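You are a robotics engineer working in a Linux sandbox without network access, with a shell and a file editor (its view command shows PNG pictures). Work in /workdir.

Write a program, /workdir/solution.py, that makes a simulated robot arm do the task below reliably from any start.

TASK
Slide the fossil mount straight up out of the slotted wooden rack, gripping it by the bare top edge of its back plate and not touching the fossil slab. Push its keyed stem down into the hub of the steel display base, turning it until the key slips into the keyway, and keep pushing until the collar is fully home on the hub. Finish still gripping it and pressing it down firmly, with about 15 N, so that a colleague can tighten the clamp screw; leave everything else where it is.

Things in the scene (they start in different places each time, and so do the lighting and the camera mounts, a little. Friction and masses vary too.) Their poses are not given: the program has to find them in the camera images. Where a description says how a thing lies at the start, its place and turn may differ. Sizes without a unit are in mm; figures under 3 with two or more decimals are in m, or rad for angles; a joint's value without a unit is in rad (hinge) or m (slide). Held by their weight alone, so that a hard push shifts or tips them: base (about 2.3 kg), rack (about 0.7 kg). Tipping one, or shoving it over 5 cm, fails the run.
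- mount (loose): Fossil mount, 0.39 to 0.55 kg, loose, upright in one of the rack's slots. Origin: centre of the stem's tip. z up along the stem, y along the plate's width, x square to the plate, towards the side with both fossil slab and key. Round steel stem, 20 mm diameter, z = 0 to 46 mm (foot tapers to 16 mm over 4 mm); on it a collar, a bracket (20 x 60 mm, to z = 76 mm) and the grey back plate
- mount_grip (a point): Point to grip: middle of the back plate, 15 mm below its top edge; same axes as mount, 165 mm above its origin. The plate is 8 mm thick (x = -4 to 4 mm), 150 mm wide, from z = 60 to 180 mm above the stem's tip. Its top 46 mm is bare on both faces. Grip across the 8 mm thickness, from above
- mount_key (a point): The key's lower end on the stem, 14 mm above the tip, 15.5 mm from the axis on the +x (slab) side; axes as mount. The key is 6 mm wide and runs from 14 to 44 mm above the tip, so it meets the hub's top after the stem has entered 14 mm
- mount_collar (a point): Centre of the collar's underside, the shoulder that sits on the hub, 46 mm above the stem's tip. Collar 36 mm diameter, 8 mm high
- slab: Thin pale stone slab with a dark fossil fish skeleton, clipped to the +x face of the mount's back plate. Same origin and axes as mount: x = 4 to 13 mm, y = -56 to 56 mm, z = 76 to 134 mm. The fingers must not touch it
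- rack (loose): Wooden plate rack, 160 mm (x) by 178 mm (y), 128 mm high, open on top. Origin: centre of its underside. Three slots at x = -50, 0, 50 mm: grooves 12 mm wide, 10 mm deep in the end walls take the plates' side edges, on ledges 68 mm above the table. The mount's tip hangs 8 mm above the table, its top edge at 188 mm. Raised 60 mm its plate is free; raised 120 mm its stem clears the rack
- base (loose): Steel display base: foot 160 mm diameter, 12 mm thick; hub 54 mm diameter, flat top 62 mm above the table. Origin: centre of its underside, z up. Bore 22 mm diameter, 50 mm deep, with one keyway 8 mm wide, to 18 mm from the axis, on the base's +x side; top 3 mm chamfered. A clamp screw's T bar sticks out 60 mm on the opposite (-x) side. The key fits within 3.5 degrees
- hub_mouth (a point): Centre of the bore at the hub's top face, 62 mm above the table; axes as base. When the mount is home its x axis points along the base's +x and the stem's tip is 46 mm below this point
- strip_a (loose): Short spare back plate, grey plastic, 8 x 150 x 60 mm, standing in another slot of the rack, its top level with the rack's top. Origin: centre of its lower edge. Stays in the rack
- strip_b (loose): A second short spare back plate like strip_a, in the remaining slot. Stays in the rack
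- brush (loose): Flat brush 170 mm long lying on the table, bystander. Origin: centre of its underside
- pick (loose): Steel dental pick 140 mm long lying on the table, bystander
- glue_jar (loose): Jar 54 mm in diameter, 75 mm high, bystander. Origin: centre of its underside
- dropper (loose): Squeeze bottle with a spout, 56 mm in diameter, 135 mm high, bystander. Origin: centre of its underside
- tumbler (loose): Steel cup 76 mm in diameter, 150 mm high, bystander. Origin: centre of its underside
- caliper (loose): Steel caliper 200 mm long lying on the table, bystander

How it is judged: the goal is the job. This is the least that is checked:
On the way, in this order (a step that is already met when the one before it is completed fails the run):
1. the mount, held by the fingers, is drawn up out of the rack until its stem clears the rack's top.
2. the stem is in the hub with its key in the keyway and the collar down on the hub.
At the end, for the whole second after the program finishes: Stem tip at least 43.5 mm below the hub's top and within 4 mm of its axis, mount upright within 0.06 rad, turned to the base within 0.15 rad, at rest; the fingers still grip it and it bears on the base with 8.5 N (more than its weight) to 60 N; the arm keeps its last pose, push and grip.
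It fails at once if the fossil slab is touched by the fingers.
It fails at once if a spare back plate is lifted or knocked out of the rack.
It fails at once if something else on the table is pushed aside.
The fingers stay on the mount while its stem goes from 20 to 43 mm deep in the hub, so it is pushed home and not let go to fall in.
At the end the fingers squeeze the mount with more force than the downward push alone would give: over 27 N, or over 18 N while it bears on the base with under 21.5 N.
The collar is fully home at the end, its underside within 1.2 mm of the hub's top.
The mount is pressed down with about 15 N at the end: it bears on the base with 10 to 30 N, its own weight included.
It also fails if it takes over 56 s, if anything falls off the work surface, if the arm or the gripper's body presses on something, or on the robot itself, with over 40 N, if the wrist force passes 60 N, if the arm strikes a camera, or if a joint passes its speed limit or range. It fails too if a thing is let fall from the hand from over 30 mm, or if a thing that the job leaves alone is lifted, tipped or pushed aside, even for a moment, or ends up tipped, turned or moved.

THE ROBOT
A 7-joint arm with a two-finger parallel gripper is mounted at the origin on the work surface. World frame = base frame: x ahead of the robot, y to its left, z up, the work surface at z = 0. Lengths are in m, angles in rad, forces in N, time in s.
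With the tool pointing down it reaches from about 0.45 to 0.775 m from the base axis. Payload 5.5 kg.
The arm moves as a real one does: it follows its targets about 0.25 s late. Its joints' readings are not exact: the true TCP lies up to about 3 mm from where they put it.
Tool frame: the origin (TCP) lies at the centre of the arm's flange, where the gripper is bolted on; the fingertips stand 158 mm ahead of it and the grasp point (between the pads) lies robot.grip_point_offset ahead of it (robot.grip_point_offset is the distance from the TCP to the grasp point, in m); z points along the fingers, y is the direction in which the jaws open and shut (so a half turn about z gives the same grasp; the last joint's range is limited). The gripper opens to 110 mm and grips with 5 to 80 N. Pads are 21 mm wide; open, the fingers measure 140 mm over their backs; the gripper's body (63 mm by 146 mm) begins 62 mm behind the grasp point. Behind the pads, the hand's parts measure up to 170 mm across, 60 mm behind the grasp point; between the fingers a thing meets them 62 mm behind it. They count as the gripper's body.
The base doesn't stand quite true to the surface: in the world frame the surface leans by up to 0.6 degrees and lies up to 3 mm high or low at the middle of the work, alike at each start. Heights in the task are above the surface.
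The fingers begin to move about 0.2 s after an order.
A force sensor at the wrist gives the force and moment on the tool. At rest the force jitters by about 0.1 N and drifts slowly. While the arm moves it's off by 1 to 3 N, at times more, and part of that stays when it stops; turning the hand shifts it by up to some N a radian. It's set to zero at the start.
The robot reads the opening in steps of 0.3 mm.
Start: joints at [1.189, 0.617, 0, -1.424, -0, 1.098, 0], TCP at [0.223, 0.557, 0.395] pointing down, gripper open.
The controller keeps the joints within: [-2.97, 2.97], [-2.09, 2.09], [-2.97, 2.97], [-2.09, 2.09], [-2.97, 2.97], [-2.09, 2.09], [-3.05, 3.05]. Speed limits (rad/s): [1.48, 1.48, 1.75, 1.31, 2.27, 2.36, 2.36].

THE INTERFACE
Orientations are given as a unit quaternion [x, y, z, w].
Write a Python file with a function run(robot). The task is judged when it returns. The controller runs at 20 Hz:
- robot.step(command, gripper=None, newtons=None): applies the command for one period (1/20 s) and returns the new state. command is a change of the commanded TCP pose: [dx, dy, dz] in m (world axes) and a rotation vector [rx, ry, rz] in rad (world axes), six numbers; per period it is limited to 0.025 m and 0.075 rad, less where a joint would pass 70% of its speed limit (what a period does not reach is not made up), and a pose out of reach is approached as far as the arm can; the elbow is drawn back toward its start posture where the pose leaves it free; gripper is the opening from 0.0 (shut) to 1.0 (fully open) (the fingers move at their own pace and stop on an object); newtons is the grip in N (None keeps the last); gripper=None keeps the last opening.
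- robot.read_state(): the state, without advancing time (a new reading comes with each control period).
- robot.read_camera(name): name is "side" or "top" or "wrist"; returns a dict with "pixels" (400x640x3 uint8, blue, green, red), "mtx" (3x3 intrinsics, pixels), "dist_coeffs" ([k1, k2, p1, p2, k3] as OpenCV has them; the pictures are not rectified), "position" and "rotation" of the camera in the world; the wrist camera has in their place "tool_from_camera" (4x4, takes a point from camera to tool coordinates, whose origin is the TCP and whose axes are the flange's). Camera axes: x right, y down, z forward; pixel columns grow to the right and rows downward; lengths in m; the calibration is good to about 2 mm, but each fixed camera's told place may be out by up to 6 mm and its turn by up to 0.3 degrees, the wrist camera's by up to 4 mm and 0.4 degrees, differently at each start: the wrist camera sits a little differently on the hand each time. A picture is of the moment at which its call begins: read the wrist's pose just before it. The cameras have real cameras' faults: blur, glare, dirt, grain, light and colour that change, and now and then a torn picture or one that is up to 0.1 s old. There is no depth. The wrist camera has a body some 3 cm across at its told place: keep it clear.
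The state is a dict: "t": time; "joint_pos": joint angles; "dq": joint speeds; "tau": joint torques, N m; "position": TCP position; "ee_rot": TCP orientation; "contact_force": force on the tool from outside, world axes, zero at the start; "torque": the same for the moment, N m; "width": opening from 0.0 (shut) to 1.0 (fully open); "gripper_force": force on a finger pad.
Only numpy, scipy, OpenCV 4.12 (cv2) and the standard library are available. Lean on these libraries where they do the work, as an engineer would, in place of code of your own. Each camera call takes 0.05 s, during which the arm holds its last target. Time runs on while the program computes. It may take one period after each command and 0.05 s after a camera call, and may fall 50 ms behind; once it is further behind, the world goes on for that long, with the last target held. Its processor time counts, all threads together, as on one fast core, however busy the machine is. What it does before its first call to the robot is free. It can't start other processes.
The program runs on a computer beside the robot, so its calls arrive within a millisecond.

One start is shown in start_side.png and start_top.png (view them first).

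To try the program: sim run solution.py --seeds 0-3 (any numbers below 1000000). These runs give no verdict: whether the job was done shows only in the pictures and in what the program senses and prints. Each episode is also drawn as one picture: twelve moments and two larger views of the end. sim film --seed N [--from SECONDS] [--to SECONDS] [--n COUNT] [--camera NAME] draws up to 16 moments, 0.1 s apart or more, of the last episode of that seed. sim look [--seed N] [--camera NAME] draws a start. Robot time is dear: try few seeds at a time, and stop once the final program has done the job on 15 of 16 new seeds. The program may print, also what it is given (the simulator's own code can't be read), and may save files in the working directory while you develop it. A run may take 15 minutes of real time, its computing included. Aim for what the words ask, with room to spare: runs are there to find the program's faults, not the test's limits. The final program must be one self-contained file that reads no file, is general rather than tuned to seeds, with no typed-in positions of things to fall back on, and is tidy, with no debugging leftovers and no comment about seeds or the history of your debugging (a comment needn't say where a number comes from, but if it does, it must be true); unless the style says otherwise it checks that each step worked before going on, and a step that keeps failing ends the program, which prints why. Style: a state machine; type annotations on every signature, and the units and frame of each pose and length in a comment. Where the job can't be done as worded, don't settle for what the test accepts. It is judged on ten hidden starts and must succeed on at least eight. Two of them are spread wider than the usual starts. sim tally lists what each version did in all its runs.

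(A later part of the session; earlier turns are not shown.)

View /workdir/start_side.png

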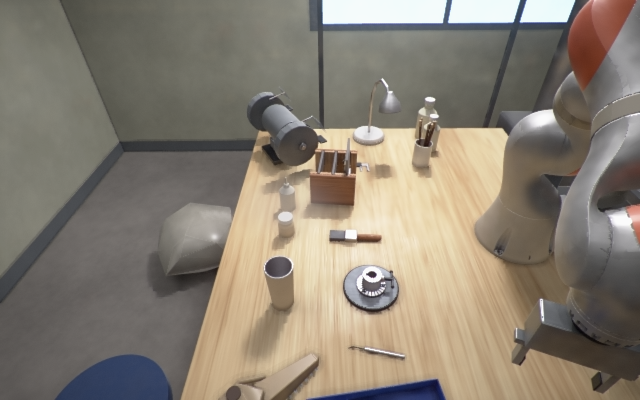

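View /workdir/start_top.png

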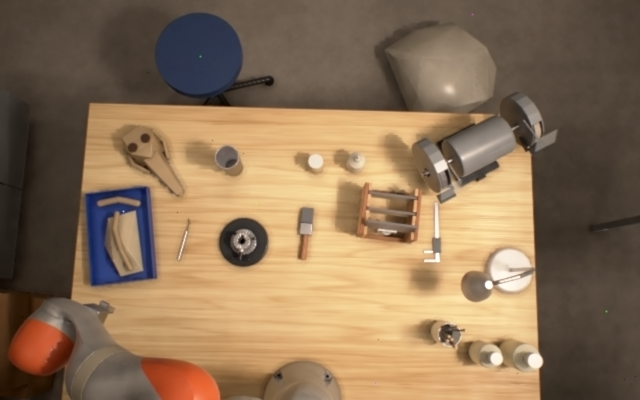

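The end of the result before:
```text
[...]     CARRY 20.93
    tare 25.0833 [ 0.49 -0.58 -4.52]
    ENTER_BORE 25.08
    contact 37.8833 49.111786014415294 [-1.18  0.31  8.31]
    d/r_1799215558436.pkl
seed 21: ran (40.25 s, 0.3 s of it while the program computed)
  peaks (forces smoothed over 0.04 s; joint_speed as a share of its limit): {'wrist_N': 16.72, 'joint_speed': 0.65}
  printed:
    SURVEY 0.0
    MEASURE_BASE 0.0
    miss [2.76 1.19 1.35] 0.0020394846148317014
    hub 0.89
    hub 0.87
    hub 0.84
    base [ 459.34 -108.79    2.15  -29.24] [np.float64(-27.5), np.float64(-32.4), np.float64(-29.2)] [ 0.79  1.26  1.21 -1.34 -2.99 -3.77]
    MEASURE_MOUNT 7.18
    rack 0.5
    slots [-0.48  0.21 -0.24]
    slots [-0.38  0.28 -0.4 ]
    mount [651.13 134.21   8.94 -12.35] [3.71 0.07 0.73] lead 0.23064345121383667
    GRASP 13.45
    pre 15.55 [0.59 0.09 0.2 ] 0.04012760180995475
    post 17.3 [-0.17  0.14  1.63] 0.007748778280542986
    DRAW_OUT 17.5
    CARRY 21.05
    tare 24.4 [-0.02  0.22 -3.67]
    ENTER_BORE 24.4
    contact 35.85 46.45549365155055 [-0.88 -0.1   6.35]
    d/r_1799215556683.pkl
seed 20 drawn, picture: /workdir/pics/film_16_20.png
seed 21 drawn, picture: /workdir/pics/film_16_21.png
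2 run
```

```bash
cd /workdir; cat > p1.py <<'E'
import pickle,sys,numpy as np
np.set_printoptions(precision=2,suppress=True,linewidth=170)
L,V=pickle.load(open(sys.argv[1],'rb'))
a,b,st=float(sys.argv[2]),float(sys.argv[3]),int(sys.argv[4])
M=L[(L[:,0]>=a)&(L[:,0]<=b)][::st]
p0=M[0,1:4]
for r in M: print('%.2f'%r[0],(r[1:4]-p0)*1000,'%.1f'%(r[4]*57.3),(r[5:8]-p0)*1000,r[8:11],r[11:14],'%.1f %.1f'%(r[14]*110,r[15]))
E
python3 p1.py d/r_1799215558436.pkl 15.3 21 4; echo; python3 p1.py d/r_1799215558436.pkl 24.8 37.5 8;echo;  python3 p1.py d/r_1799215558436.pkl 37.5 42 1
cat > p2.py <<'E'
import pickle,sys
exec(open('part1.py').read())
def DBG(*a): pass
rows=[]
for f in sys.argv[1:]:
    L,V=pickle.load(open(f,'rb'));V=[View(p.astype('f4'),*r) for p,*r in V]
    b=spot_base(V[0]);row=[]
    for v in V[1:4]:
        p=find_hub(v,b);a=np.linspace(.065,-.065,650)*(0.5 if len(sys.argv)<5 else 1)
        im=v.sample(v.project(to_world(p,grid(a,a,HUB_TOP)))).astype('u1').copy()
        for e in keyhole_outline():
            q=((a[0]-e[:,1::-1])/(a[0]-a[1])).round().astype(int);cv2.line(im,tuple(q[0]),tuple(q[1]),(0,0,255))
        im[::4,325]=(0,255,0);cv2.putText(im,'%.1f'%(p[3]*57.3),(10,30),0,1,(0,0,255),2)
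        row.append(im)
    rows.append(np.hstack(row))
cv2.imwrite('m.png',np.vstack(rows))
E
python3 p2.py d/r_*.pkl
```

View /workdir/m.png

View /workdir/pics/film_16_20.png

```text
15.33 [0. 0. 0.] -292.7 [-0.   -0.01  1.19] [ 0.22 -0.99  0.2 ] [-0.03  0.   -0.02] 40.1 0.0
15.53 [0. 0. 0.] -292.7 [-0.01 -0.    0.24] [ 0.1  -0.9   0.28] [-0.02 -0.01 -0.02] 40.1 0.0
15.78 [0. 0. 0.] -292.7 [-0.    0.    0.02] [ 0.1  -0.92  0.45] [-0.01 -0.01  0.  ] 40.1 0.0
15.98 [0. 0. 0.] -292.7 [-0. -0.  0.] [ 4.77 -3.02 -0.51] [-0.28 -0.58 -0.01] 14.4 0.9
16.18 [0. 0. 0.] -292.7 [-0.04  0.01 -0.  ] [-0.45 -0.34  1.21] [ 0.08  0.24 -0.02] 7.7 60.0
16.38 [0. 0. 0.] -292.7 [-0.04  0.01 -0.01] [-0.58 -0.45  1.17] [ 0.07  0.24 -0.01] 7.7 60.0
16.58 [0. 0. 0.] -292.7 [-0.04  0.   -0.01] [-0.54 -0.55  0.92] [ 0.08  0.22 -0.02] 7.7 60.0
16.78 [0. 0. 0.] -292.7 [-0.04 -0.   -0.01] [-0.55 -0.55  0.76] [ 0.06  0.22 -0.01] 7.7 60.0
16.98 [0. 0. 0.] -292.7 [-0.04  0.01 -0.02] [-0.69 -0.47  0.78] [ 0.06  0.23 -0.02] 7.7 60.0
17.18 [0. 0. 0.] -292.7 [-0.05  0.01 -0.02] [-0.53 -0.58  0.55] [ 0.05  0.21 -0.02] 7.7 60.0
17.38 [0. 0. 0.] -292.7 [-0.05  0.01 -0.03] [-0.51 -0.58  0.78] [ 0.05  0.22 -0.03] 7.7 60.0
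17.58 [0.   0.   1.38] -292.7 [-0.05  0.02 -0.  ] [-0.51 -0.73 -1.02] [ 0.03  0.19 -0.02] 7.7 60.0
17.78 [0.   0.   9.66] -292.7 [-0.08  0.05  1.82] [ 0.13 -0.9  -5.03] [-0.03 -0.   -0.01] 7.7 60.0
17.98 [ 0.    0.   19.31] -292.7 [-0.06  0.04  8.54] [ 0.58 -0.83 -4.58] [-0.02 -0.   -0.02] 7.7 60.0
18.18 [ 0.    0.   28.97] -292.7 [-0.03  0.02 17.52] [ 0.09 -1.01 -4.6 ] [-0.03  0.    0.  ] 7.7 60.0
18.38 [ 0.    0.   38.62] -292.7 [-0.03  0.02 27.02] [-0.07 -0.86 -4.76] [-0.02  0.02 -0.01] 7.7 60.0
18.58 [ 0.    0.   48.28] -292.7 [-0.02  0.02 36.65] [ 0.14 -0.55 -4.31] [-0.02 -0.01 -0.02] 7.7 60.0
18.78 [ 0.    0.   57.93] -292.7 [-0.02  0.02 46.3 ] [ 0.18 -0.62 -4.63] [-0.03  0.   -0.01] 7.7 60.0
18.98 [ 0.    0.   67.11] -292.7 [-0.02  0.02 55.95] [ 0.88 -0.62 -4.67] [-0.03  0.01  0.01] 7.7 60.0
19.18 [ 0.  0. 70.] -292.7 [-0.02  0.01 64.54] [ 0.46 -1.07 -4.42] [-0.01 -0.   -0.01] 7.7 60.0
19.38 [ 0.    0.   75.86] -292.7 [-0.04  0.03 68.86] [ 0.1  -0.8  -4.85] [-0.02  0.01 -0.  ] 7.7 60.0
19.58 [ 0.    0.   94.43] -292.7 [-0.04  0.03 76.19] [ 1.01 -0.82 -5.24] [-0.01 -0.    0.  ] 7.7 60.0
19.78 [  0.     0.   113.98] -292.7 [ 0.04 -0.03 91.74] [ 0.55 -1.25 -4.81] [-0.02  0.01 -0.02] 7.7 60.0
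19.98 [  0.     0.   133.53] -292.7 [  0.1   -0.06 110.38] [ 0.77 -1.33 -4.78] [-0.03  0.   -0.01] 7.7 60.0
20.18 [  0.     0.   152.11] -292.7 [  0.12  -0.07 129.73] [ 0.65 -1.12 -5.23] [-0.02  0.01 -0.01] 7.7 60.0
20.38 [  0.     0.   157.96] -292.7 [  0.11  -0.07 147.1 ] [ 0.16 -1.01 -4.23] [-0.01  0.01 -0.01] 7.7 60.0
20.58 [  0.     0.   157.96] -292.7 [  0.02  -0.02 155.19] [-0.09 -0.94 -4.26] [-0.02  0.   -0.02] 7.7 60.0
20.78 [  0.     0.   157.96] -292.7 [ -0.02   0.01 157.21] [ 0.33 -1.18 -4.95] [-0.03  0.   -0.02] 7.7 60.0
20.98 [  0.     0.46 157.96] -292.7 [ -0.03   0.01 157.65] [ 0.17 -1.15 -4.74] [-0.02  0.01 -0.01] 7.7 60.0

24.83 [0. 0. 0.] -232.5 [-0.06 -0.03  0.19] [ 0.54 -0.62 -4.52] [-0.02 -0.   -0.01] 7.7 60.0
25.23 [ 0.   0.  -0.9] -232.5 [-0.06 -0.03 -0.24] [ 0.49 -0.36 -4.47] [-0.02  0.   -0.01] 7.7 60.0
25.63 [ 0.   0.  -3.3] -232.5 [-0.06 -0.03 -2.07] [ 0.6  -0.77 -4.59] [-0.01 -0.   -0.01] 7.7 60.0
26.03 [ 0.   0.  -5.7] -232.5 [-0.06 -0.03 -4.45] [ 0.9  -1.08 -4.52] [-0.03 -0.02 -0.02] 7.7 60.0
26.43 [ 0.   0.  -8.1] -232.5 [-0.07 -0.03 -6.85] [ 0.81 -0.58 -4.29] [-0.02 -0.01 -0.02] 7.7 60.0
26.83 [  0.    0.  -10.5] -232.5 [-0.07 -0.03 -9.25] [ 0.89 -0.56 -4.26] [-0.02 -0.02 -0.02] 7.7 60.0
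27.23 [  0.    0.  -12.9] -232.5 [ -0.07  -0.03 -11.65] [ 0.48 -0.68 -4.57] [-0.02 -0.01 -0.02] 7.7 60.0
27.63 [  0.    0.  -15.3] -232.5 [ -0.07  -0.03 -14.05] [ 0.89 -0.3  -4.65] [-0.02 -0.02 -0.02] 7.7 60.0
28.03 [  0.    0.  -17.7] -232.5 [ -0.07  -0.03 -16.45] [ 0.62 -0.38 -4.47] [-0.02 -0.01 -0.01] 7.7 60.0
28.43 [  0.    0.  -20.1] -232.5 [ -0.07  -0.03 -18.84] [ 1.09 -0.23 -4.22] [-0.02 -0.03 -0.02] 7.7 60.0
28.83 [  0.    0.  -22.5] -232.5 [ -0.07  -0.03 -21.24] [ 0.63  0.07 -4.35] [-0.01 -0.02 -0.01] 7.7 60.0
29.23 [  0.    0.  -24.9] -232.5 [ -0.07  -0.04 -23.65] [ 0.58 -0.25 -4.51] [-0.01 -0.01 -0.  ] 7.7 60.0
29.63 [  0.    0.  -27.3] -232.5 [ -0.08  -0.03 -26.04] [ 0.56 -0.48 -4.51] [-0.02 -0.01 -0.01] 7.7 60.0
30.03 [  0.    0.  -29.7] -232.5 [ -0.08  -0.03 -28.44] [ 0.37 -0.25 -4.23] [-0.02 -0.01 -0.01] 7.7 60.0
30.43 [  0.    0.  -32.1] -232.5 [ -0.08  -0.03 -30.84] [ 0.08 -0.7  -4.6 ] [-0.02 -0.   -0.02] 7.7 60.0
30.83 [  0.    0.  -34.5] -232.5 [ -0.08  -0.03 -33.24] [-0.03 -0.87 -4.82] [-0.04  0.   -0.02] 7.7 60.0
31.23 [  0.    0.  -36.9] -232.5 [ -0.08  -0.03 -35.64] [ 0.34 -0.46 -4.9 ] [-0.03 -0.   -0.01] 7.7 60.0
31.63 [  0.    0.  -39.3] -232.5 [ -0.08  -0.03 -38.04] [ 0.97 -0.71 -4.55] [-0.03 -0.01 -0.03] 7.7 60.0
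32.03 [  0.    0.  -41.7] -232.5 [ -0.08  -0.04 -40.44] [ 0.68 -0.85 -4.52] [-0.02 -0.01 -0.02] 7.7 60.0
32.43 [  0.    0.  -44.1] -232.5 [ -0.08  -0.03 -42.84] [ 0.47 -0.53 -4.8 ] [-0.02  0.   -0.02] 7.7 60.0
32.83 [  0.    0.  -46.5] -232.5 [ -0.09  -0.04 -45.24] [ 0.52 -0.35 -4.66] [-0.02 -0.01 -0.02] 7.7 60.0
33.23 [  0.    0.  -48.3] -232.5 [ -0.09  -0.04 -47.58] [ 0.57 -0.25 -4.9 ] [-0.02 -0.   -0.01] 7.7 60.0
33.63 [  0.    0.  -49.1] -232.5 [ -0.09  -0.03 -48.76] [ 0.72 -0.78 -4.78] [-0.03 -0.01 -0.02] 7.7 60.0
34.03 [  0.    0.  -49.9] -232.5 [ -0.09  -0.04 -49.58] [ 0.79 -0.98 -4.66] [-0.02 -0.02 -0.02] 7.7 60.0
34.43 [  0.    0.  -50.7] -232.5 [ -0.09  -0.04 -50.38] [ 0.7  -0.81 -5.04] [-0.03 -0.   -0.03] 7.7 60.0
34.83 [  0.    0.  -51.5] -232.5 [ -0.09  -0.04 -51.19] [ 0.84 -0.86 -4.83] [-0.03 -0.   -0.03] 7.7 60.0
35.23 [  0.    0.  -52.3] -232.5 [ -0.09  -0.04 -51.98] [ 0.7  -1.07 -4.46] [-0.03 -0.01 -0.03] 7.7 60.0
35.63 [  0.    0.  -53.1] -232.5 [ -0.09  -0.03 -52.78] [ 0.88 -0.83 -4.71] [-0.03 -0.02 -0.02] 7.7 60.0
36.03 [  0.    0.  -53.9] -232.5 [ -0.09  -0.03 -53.58] [ 0.77 -0.77 -4.67] [-0.02  0.   -0.03] 7.7 60.0
36.43 [  0.    0.  -54.7] -232.5 [ -0.09  -0.03 -54.38] [ 0.95 -0.92 -4.71] [-0.03 -0.01 -0.02] 7.7 60.0
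36.83 [  0.    0.  -55.5] -232.5 [ -0.09  -0.04 -55.18] [ 0.87 -0.78 -4.55] [-0.02 -0.02 -0.02] 7.7 60.0
37.23 [  0.    0.  -56.3] -232.5 [ -0.09  -0.03 -55.98] [ 0.54 -0.77 -4.75] [-0.03 -0.01 -0.02] 7.7 60.0

37.53 [0. 0. 0.] -232.5 [-0.09 -0.04  0.32] [ 0.66 -0.48 -4.74] [-0.02 -0.01 -0.03] 7.7 60.0
37.58 [ 0.   0.  -0.1] -232.5 [-0.09 -0.03  0.22] [ 0.72 -0.47 -4.66] [-0.02 -0.   -0.02] 7.7 60.0
37.63 [ 0.   0.  -0.2] -232.5 [-0.09 -0.04  0.12] [ 0.78 -0.57 -4.76] [-0.02  0.   -0.02] 7.7 60.0
37.68 [ 0.   0.  -0.3] -232.5 [-0.09 -0.04  0.02] [ 0.78 -0.65 -4.8 ] [-0.02 -0.01 -0.02] 7.7 60.0
37.73 [ 0.   0.  -0.4] -232.5 [-0.09 -0.03 -0.08] [ 0.69 -0.46 -4.63] [-0.02 -0.   -0.02] 7.7 60.0
37.78 [ 0.   0.  -0.5] -232.5 [-0.08 -0.03 -0.17] [ 0.32 -0.29 -1.48] [ 0.01  0.06 -0.02] 7.7 60.0
37.83 [ 0.   0.  -0.6] -232.5 [-0.06 -0.01 -0.19] [-0.   -0.2   0.97] [-0.03  0.19 -0.03] 7.7 60.0
37.88 [ 0.   0.  -0.7] -232.5 [-0.04  0.01 -0.21] [-0.69 -0.27  3.79] [-0.06  0.31 -0.02] 7.7 60.0
37.93 [ 0.   0.  -0.7] -232.5 [-0.03  0.02 -0.24] [-1.14 -0.36  6.67] [-0.11  0.43 -0.02] 7.7 60.0
37.98 [ 0.   0.  -0.7] -232.5 [-0.01  0.03 -0.25] [-1.56 -0.57  9.22] [-0.15  0.55 -0.02] 7.7 60.0
38.03 [ 0.   0.  -0.7] -232.5 [ 0.    0.04 -0.27] [-1.87 -0.89 10.99] [-0.19  0.64 -0.02] 7.7 60.0
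38.08 [ 0.   0.  -0.7] -232.5 [ 0.01  0.04 -0.28] [-2.24 -0.79 12.51] [-0.21  0.7  -0.01] 7.7 60.0
38.13 [ 0.   0.  -0.7] -232.5 [ 0.02  0.05 -0.28] [-2.18 -0.7  13.26] [-0.23  0.75 -0.02] 7.7 60.0
38.18 [ 0.   0.  -0.7] -232.5 [ 0.03  0.05 -0.29] [-2.66 -0.75 13.81] [-0.24  0.78 -0.01] 7.7 60.0
38.23 [ 0.   0.  -0.7] -232.5 [ 0.03  0.05 -0.29] [-2.24 -0.7  14.2 ] [-0.24  0.8  -0.02] 7.7 60.0
38.28 [ 0.   0.  -0.7] -232.5 [ 0.03  0.06 -0.29] [-2.42 -0.72 14.57] [-0.24  0.82 -0.01] 7.7 60.0
38.33 [ 0.   0.  -0.7] -232.5 [ 0.03  0.06 -0.29] [-2.48 -0.79 14.84] [-0.25  0.83 -0.02] 7.7 60.0
38.38 [ 0.   0.  -0.7] -232.5 [ 0.03  0.06 -0.3 ] [-2.49 -0.93 15.08] [-0.25  0.84 -0.01] 7.7 60.0
38.43 [ 0.   0.  -0.7] -232.5 [ 0.04  0.05 -0.29] [-2.7  -0.9  14.99] [-0.25  0.84 -0.01] 7.7 60.0
38.48 [ 0.   0.  -0.7] -232.5 [ 0.03  0.06 -0.3 ] [-2.58 -0.96 15.26] [-0.26  0.83 -0.01] 7.7 60.0
38.53 [ 0.   0.  -0.7] -232.5 [ 0.04  0.06 -0.3 ] [-2.6  -0.76 15.1 ] [-0.25  0.85 -0.02] 7.7 60.0
38.58 [ 0.   0.  -0.7] -232.5 [ 0.04  0.06 -0.3 ] [-2.56 -0.73 15.07] [-0.26  0.84 -0.01] 7.7 60.0
38.63 [ 0.   0.  -0.7] -232.5 [ 0.04  0.06 -0.3 ] [-2.61 -0.87 15.26] [-0.26  0.85 -0.01] 7.7 60.0
38.68 [ 0.   0.  -0.7] -232.5 [ 0.04  0.06 -0.3 ] [-2.77 -0.92 15.15] [-0.26  0.85 -0.  ] 7.7 60.0
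38.73 [ 0.   0.  -0.7] -232.5 [ 0.04  0.06 -0.3 ] [-2.81 -0.79 15.35] [-0.26  0.85 -0.02] 7.7 60.0
38.78 [ 0.   0.  -0.7] -232.5 [ 0.04  0.06 -0.3 ] [-2.63 -0.9  15.26] [-0.26  0.84 -0.02] 7.7 60.0
38.83 [ 0.   0.  -0.7] -232.5 [ 0.04  0.06 -0.29] [-2.86 -0.78 15.36] [-0.25  0.85 -0.02] 7.7 60.0
38.88 [ 0.   0.  -0.7] -232.5 [ 0.04  0.06 -0.3 ] [-2.68 -0.9  15.24] [-0.27  0.86 -0.01] 7.7 60.0
38.93 [ 0.   0.  -0.5] -232.5 [ 0.04  0.06 -0.29] [-2.67 -0.97 15.27] [-0.26  0.85 -0.02] 7.7 60.0
38.98 [ 0.   0.  -0.5] -232.5 [ 0.03  0.05 -0.29] [-2.72 -0.8  14.44] [-0.25  0.84 -0.02] 7.7 60.0
39.03 [ 0.   0.  -0.5] -232.5 [ 0.02  0.05 -0.28] [-2.69 -0.91 13.3 ] [-0.25  0.82 -0.02] 7.7 60.0
39.08 [ 0.   0.  -0.5] -232.5 [ 0.01  0.04 -0.27] [-2.49 -1.17 12.45] [-0.24  0.8  -0.03] 7.7 60.0
39.13 [ 0.   0.  -0.5] -232.5 [ 0.01  0.04 -0.27] [-2.63 -0.9  11.81] [-0.24  0.77 -0.01] 7.7 60.0
39.18 [ 0.   0.  -0.5] -232.5 [ 0.    0.04 -0.26] [-2.39 -0.81 11.11] [-0.23  0.74 -0.03] 7.7 60.0
39.23 [ 0.   0.  -0.5] -232.5 [-0.    0.04 -0.26] [-2.21 -0.83 10.6 ] [-0.22  0.72 -0.02] 7.7 60.0
39.28 [ 0.   0.  -0.5] -232.5 [-0.01  0.04 -0.26] [-2.2  -0.9  10.46] [-0.21  0.7  -0.02] 7.7 60.0
39.33 [ 0.   0.  -0.5] -232.5 [-0.01  0.03 -0.25] [-2.08 -0.99 10.16] [-0.21  0.69 -0.02] 7.7 60.0
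39.38 [ 0.   0.  -0.5] -232.5 [-0.01  0.03 -0.25] [-2.26 -0.82  9.98] [-0.21  0.69 -0.01] 7.7 60.0
39.43 [ 0.   0.  -0.5] -232.5 [-0.01  0.03 -0.26] [-2.26 -0.82  9.94] [-0.21  0.68 -0.02] 7.7 60.0
39.48 [ 0.   0.  -0.5] -232.5 [-0.01  0.03 -0.26] [-2.12 -0.65  9.77] [-0.21  0.69 -0.02] 7.7 60.0
39.53 [ 0.   0.  -0.5] -232.5 [-0.01  0.03 -0.25] [-2.11 -0.88 10.04] [-0.2   0.67 -0.02] 7.7 60.0
39.58 [ 0.   0.  -0.5] -232.5 [-0.01  0.03 -0.26] [-2.22 -0.83 10.15] [-0.2   0.68 -0.01] 7.7 60.0
39.63 [ 0.   0.  -0.5] -232.5 [-0.01  0.04 -0.25] [-2.07 -0.8  10.06] [-0.2   0.67 -0.02] 7.7 60.0
39.68 [ 0.   0.  -0.5] -232.5 [-0.01  0.04 -0.25] [-2.08 -0.8   9.88] [-0.21  0.68 -0.01] 7.7 60.0
39.73 [ 0.   0.  -0.5] -232.5 [-0.01  0.03 -0.26] [-2.08 -0.71  9.82] [-0.21  0.68 -0.01] 7.7 60.0
39.78 [ 0.   0.  -0.5] -232.5 [-0.01  0.03 -0.25] [-2.1  -0.62  9.88] [-0.19  0.67 -0.01] 7.7 60.0
39.83 [ 0.   0.  -0.5] -232.5 [-0.01  0.03 -0.26] [-2.14 -1.    9.81] [-0.21  0.67 -0.02] 7.7 60.0
39.88 [ 0.   0.  -0.5] -232.5 [-0.01  0.03 -0.25] [-2.12 -0.76  9.76] [-0.2   0.67 -0.01] 7.7 60.0
39.93 [ 0.   0.  -0.5] -232.5 [-0.01  0.04 -0.25] [-2.2  -0.79  9.89] [-0.2   0.68 -0.03] 7.7 60.0
39.98 [ 0.   0.  -0.7] -232.5 [-0.01  0.03 -0.25] [-2.21 -0.94  9.85] [-0.21  0.67 -0.02] 7.7 60.0
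40.03 [ 0.   0.  -0.7] -232.5 [-0.01  0.03 -0.26] [-2.14 -0.8  10.4 ] [-0.21  0.69 -0.01] 7.7 60.0
40.08 [ 0.   0.  -0.7] -232.5 [ 0.    0.04 -0.27] [-2.25 -0.75 11.7 ] [-0.21  0.72 -0.02] 7.7 60.0
40.13 [ 0.   0.  -0.7] -232.5 [ 0.02  0.05 -0.28] [-2.34 -0.84 12.61] [-0.23  0.74 -0.02] 7.7 60.0
40.18 [ 0.   0.  -0.7] -232.5 [ 0.02  0.05 -0.28] [-2.41 -0.79 13.29] [-0.22  0.76 -0.02] 7.7 60.0
40.23 [ 0.   0.  -0.7] -232.5 [ 0.03  0.05 -0.29] [-2.49 -0.89 13.98] [-0.23  0.78 -0.02] 7.7 60.0
40.28 [ 0.   0.  -0.7] -232.5 [ 0.03  0.05 -0.29] [-2.44 -0.83 14.45] [-0.24  0.81 -0.02] 7.7 60.0
40.33 [ 0.   0.  -0.7] -232.5 [ 0.03  0.06 -0.29] [-2.49 -0.86 14.6 ] [-0.25  0.82 -0.02] 7.7 60.0
40.38 [ 0.   0.  -0.7] -232.5 [ 0.04  0.06 -0.29] [-2.63 -0.97 14.94] [-0.25  0.83 -0.02] 7.7 60.0
40.43 [ 0.   0.  -0.7] -232.5 [ 0.04  0.06 -0.3 ] [-2.72 -1.06 14.96] [-0.26  0.84 -0.02] 7.7 60.0
40.48 [ 0.   0.  -0.7] -232.5 [ 0.04  0.06 -0.29] [-2.59 -1.12 15.23] [-0.26  0.85 -0.03] 7.7 60.0
40.53 [ 0.   0.  -0.7] -232.5 [ 0.03  0.06 -0.3 ] [-2.47 -0.93 15.27] [-0.25  0.84 -0.01] 7.7 60.0
40.58 [ 0.   0.  -0.7] -232.5 [ 0.04  0.06 -0.3 ] [-2.51 -1.01 15.3 ] [-0.25  0.84 -0.01] 7.7 60.0
40.63 [ 0.   0.  -0.7] -232.5 [ 0.04  0.05 -0.3 ] [-2.56 -0.84 15.12] [-0.25  0.84 -0.02] 7.7 60.0
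40.68 [ 0.   0.  -0.7] -232.5 [ 0.04  0.06 -0.3 ] [-2.72 -0.85 15.12] [-0.26  0.85 -0.01] 7.7 60.0
40.73 [ 0.   0.  -0.7] -232.5 [ 0.04  0.06 -0.29] [-2.51 -1.   15.19] [-0.25  0.84 -0.02] 7.7 60.0
40.78 [ 0.   0.  -0.7] -232.5 [ 0.04  0.06 -0.29] [-2.66 -0.96 15.21] [-0.27  0.86 -0.01] 7.7 60.0
40.83 [ 0.   0.  -0.7] -232.5 [ 0.04  0.06 -0.3 ] [-2.72 -1.09 15.25] [-0.27  0.85 -0.02] 7.7 60.0
40.88 [ 0.   0.  -0.7] -232.5 [ 0.04  0.06 -0.3 ] [-2.54 -0.96 15.35] [-0.25  0.85 -0.01] 7.7 60.0
40.93 [ 0.   0.  -0.7] -232.5 [ 0.04  0.05 -0.3 ] [-2.77 -1.04 15.36] [-0.26  0.85 -0.01] 7.7 60.0
40.98 [ 0.   0.  -0.7] -232.5 [ 0.04  0.06 -0.3 ] [-2.87 -0.93 15.37] [-0.26  0.85 -0.01] 7.7 60.0
```

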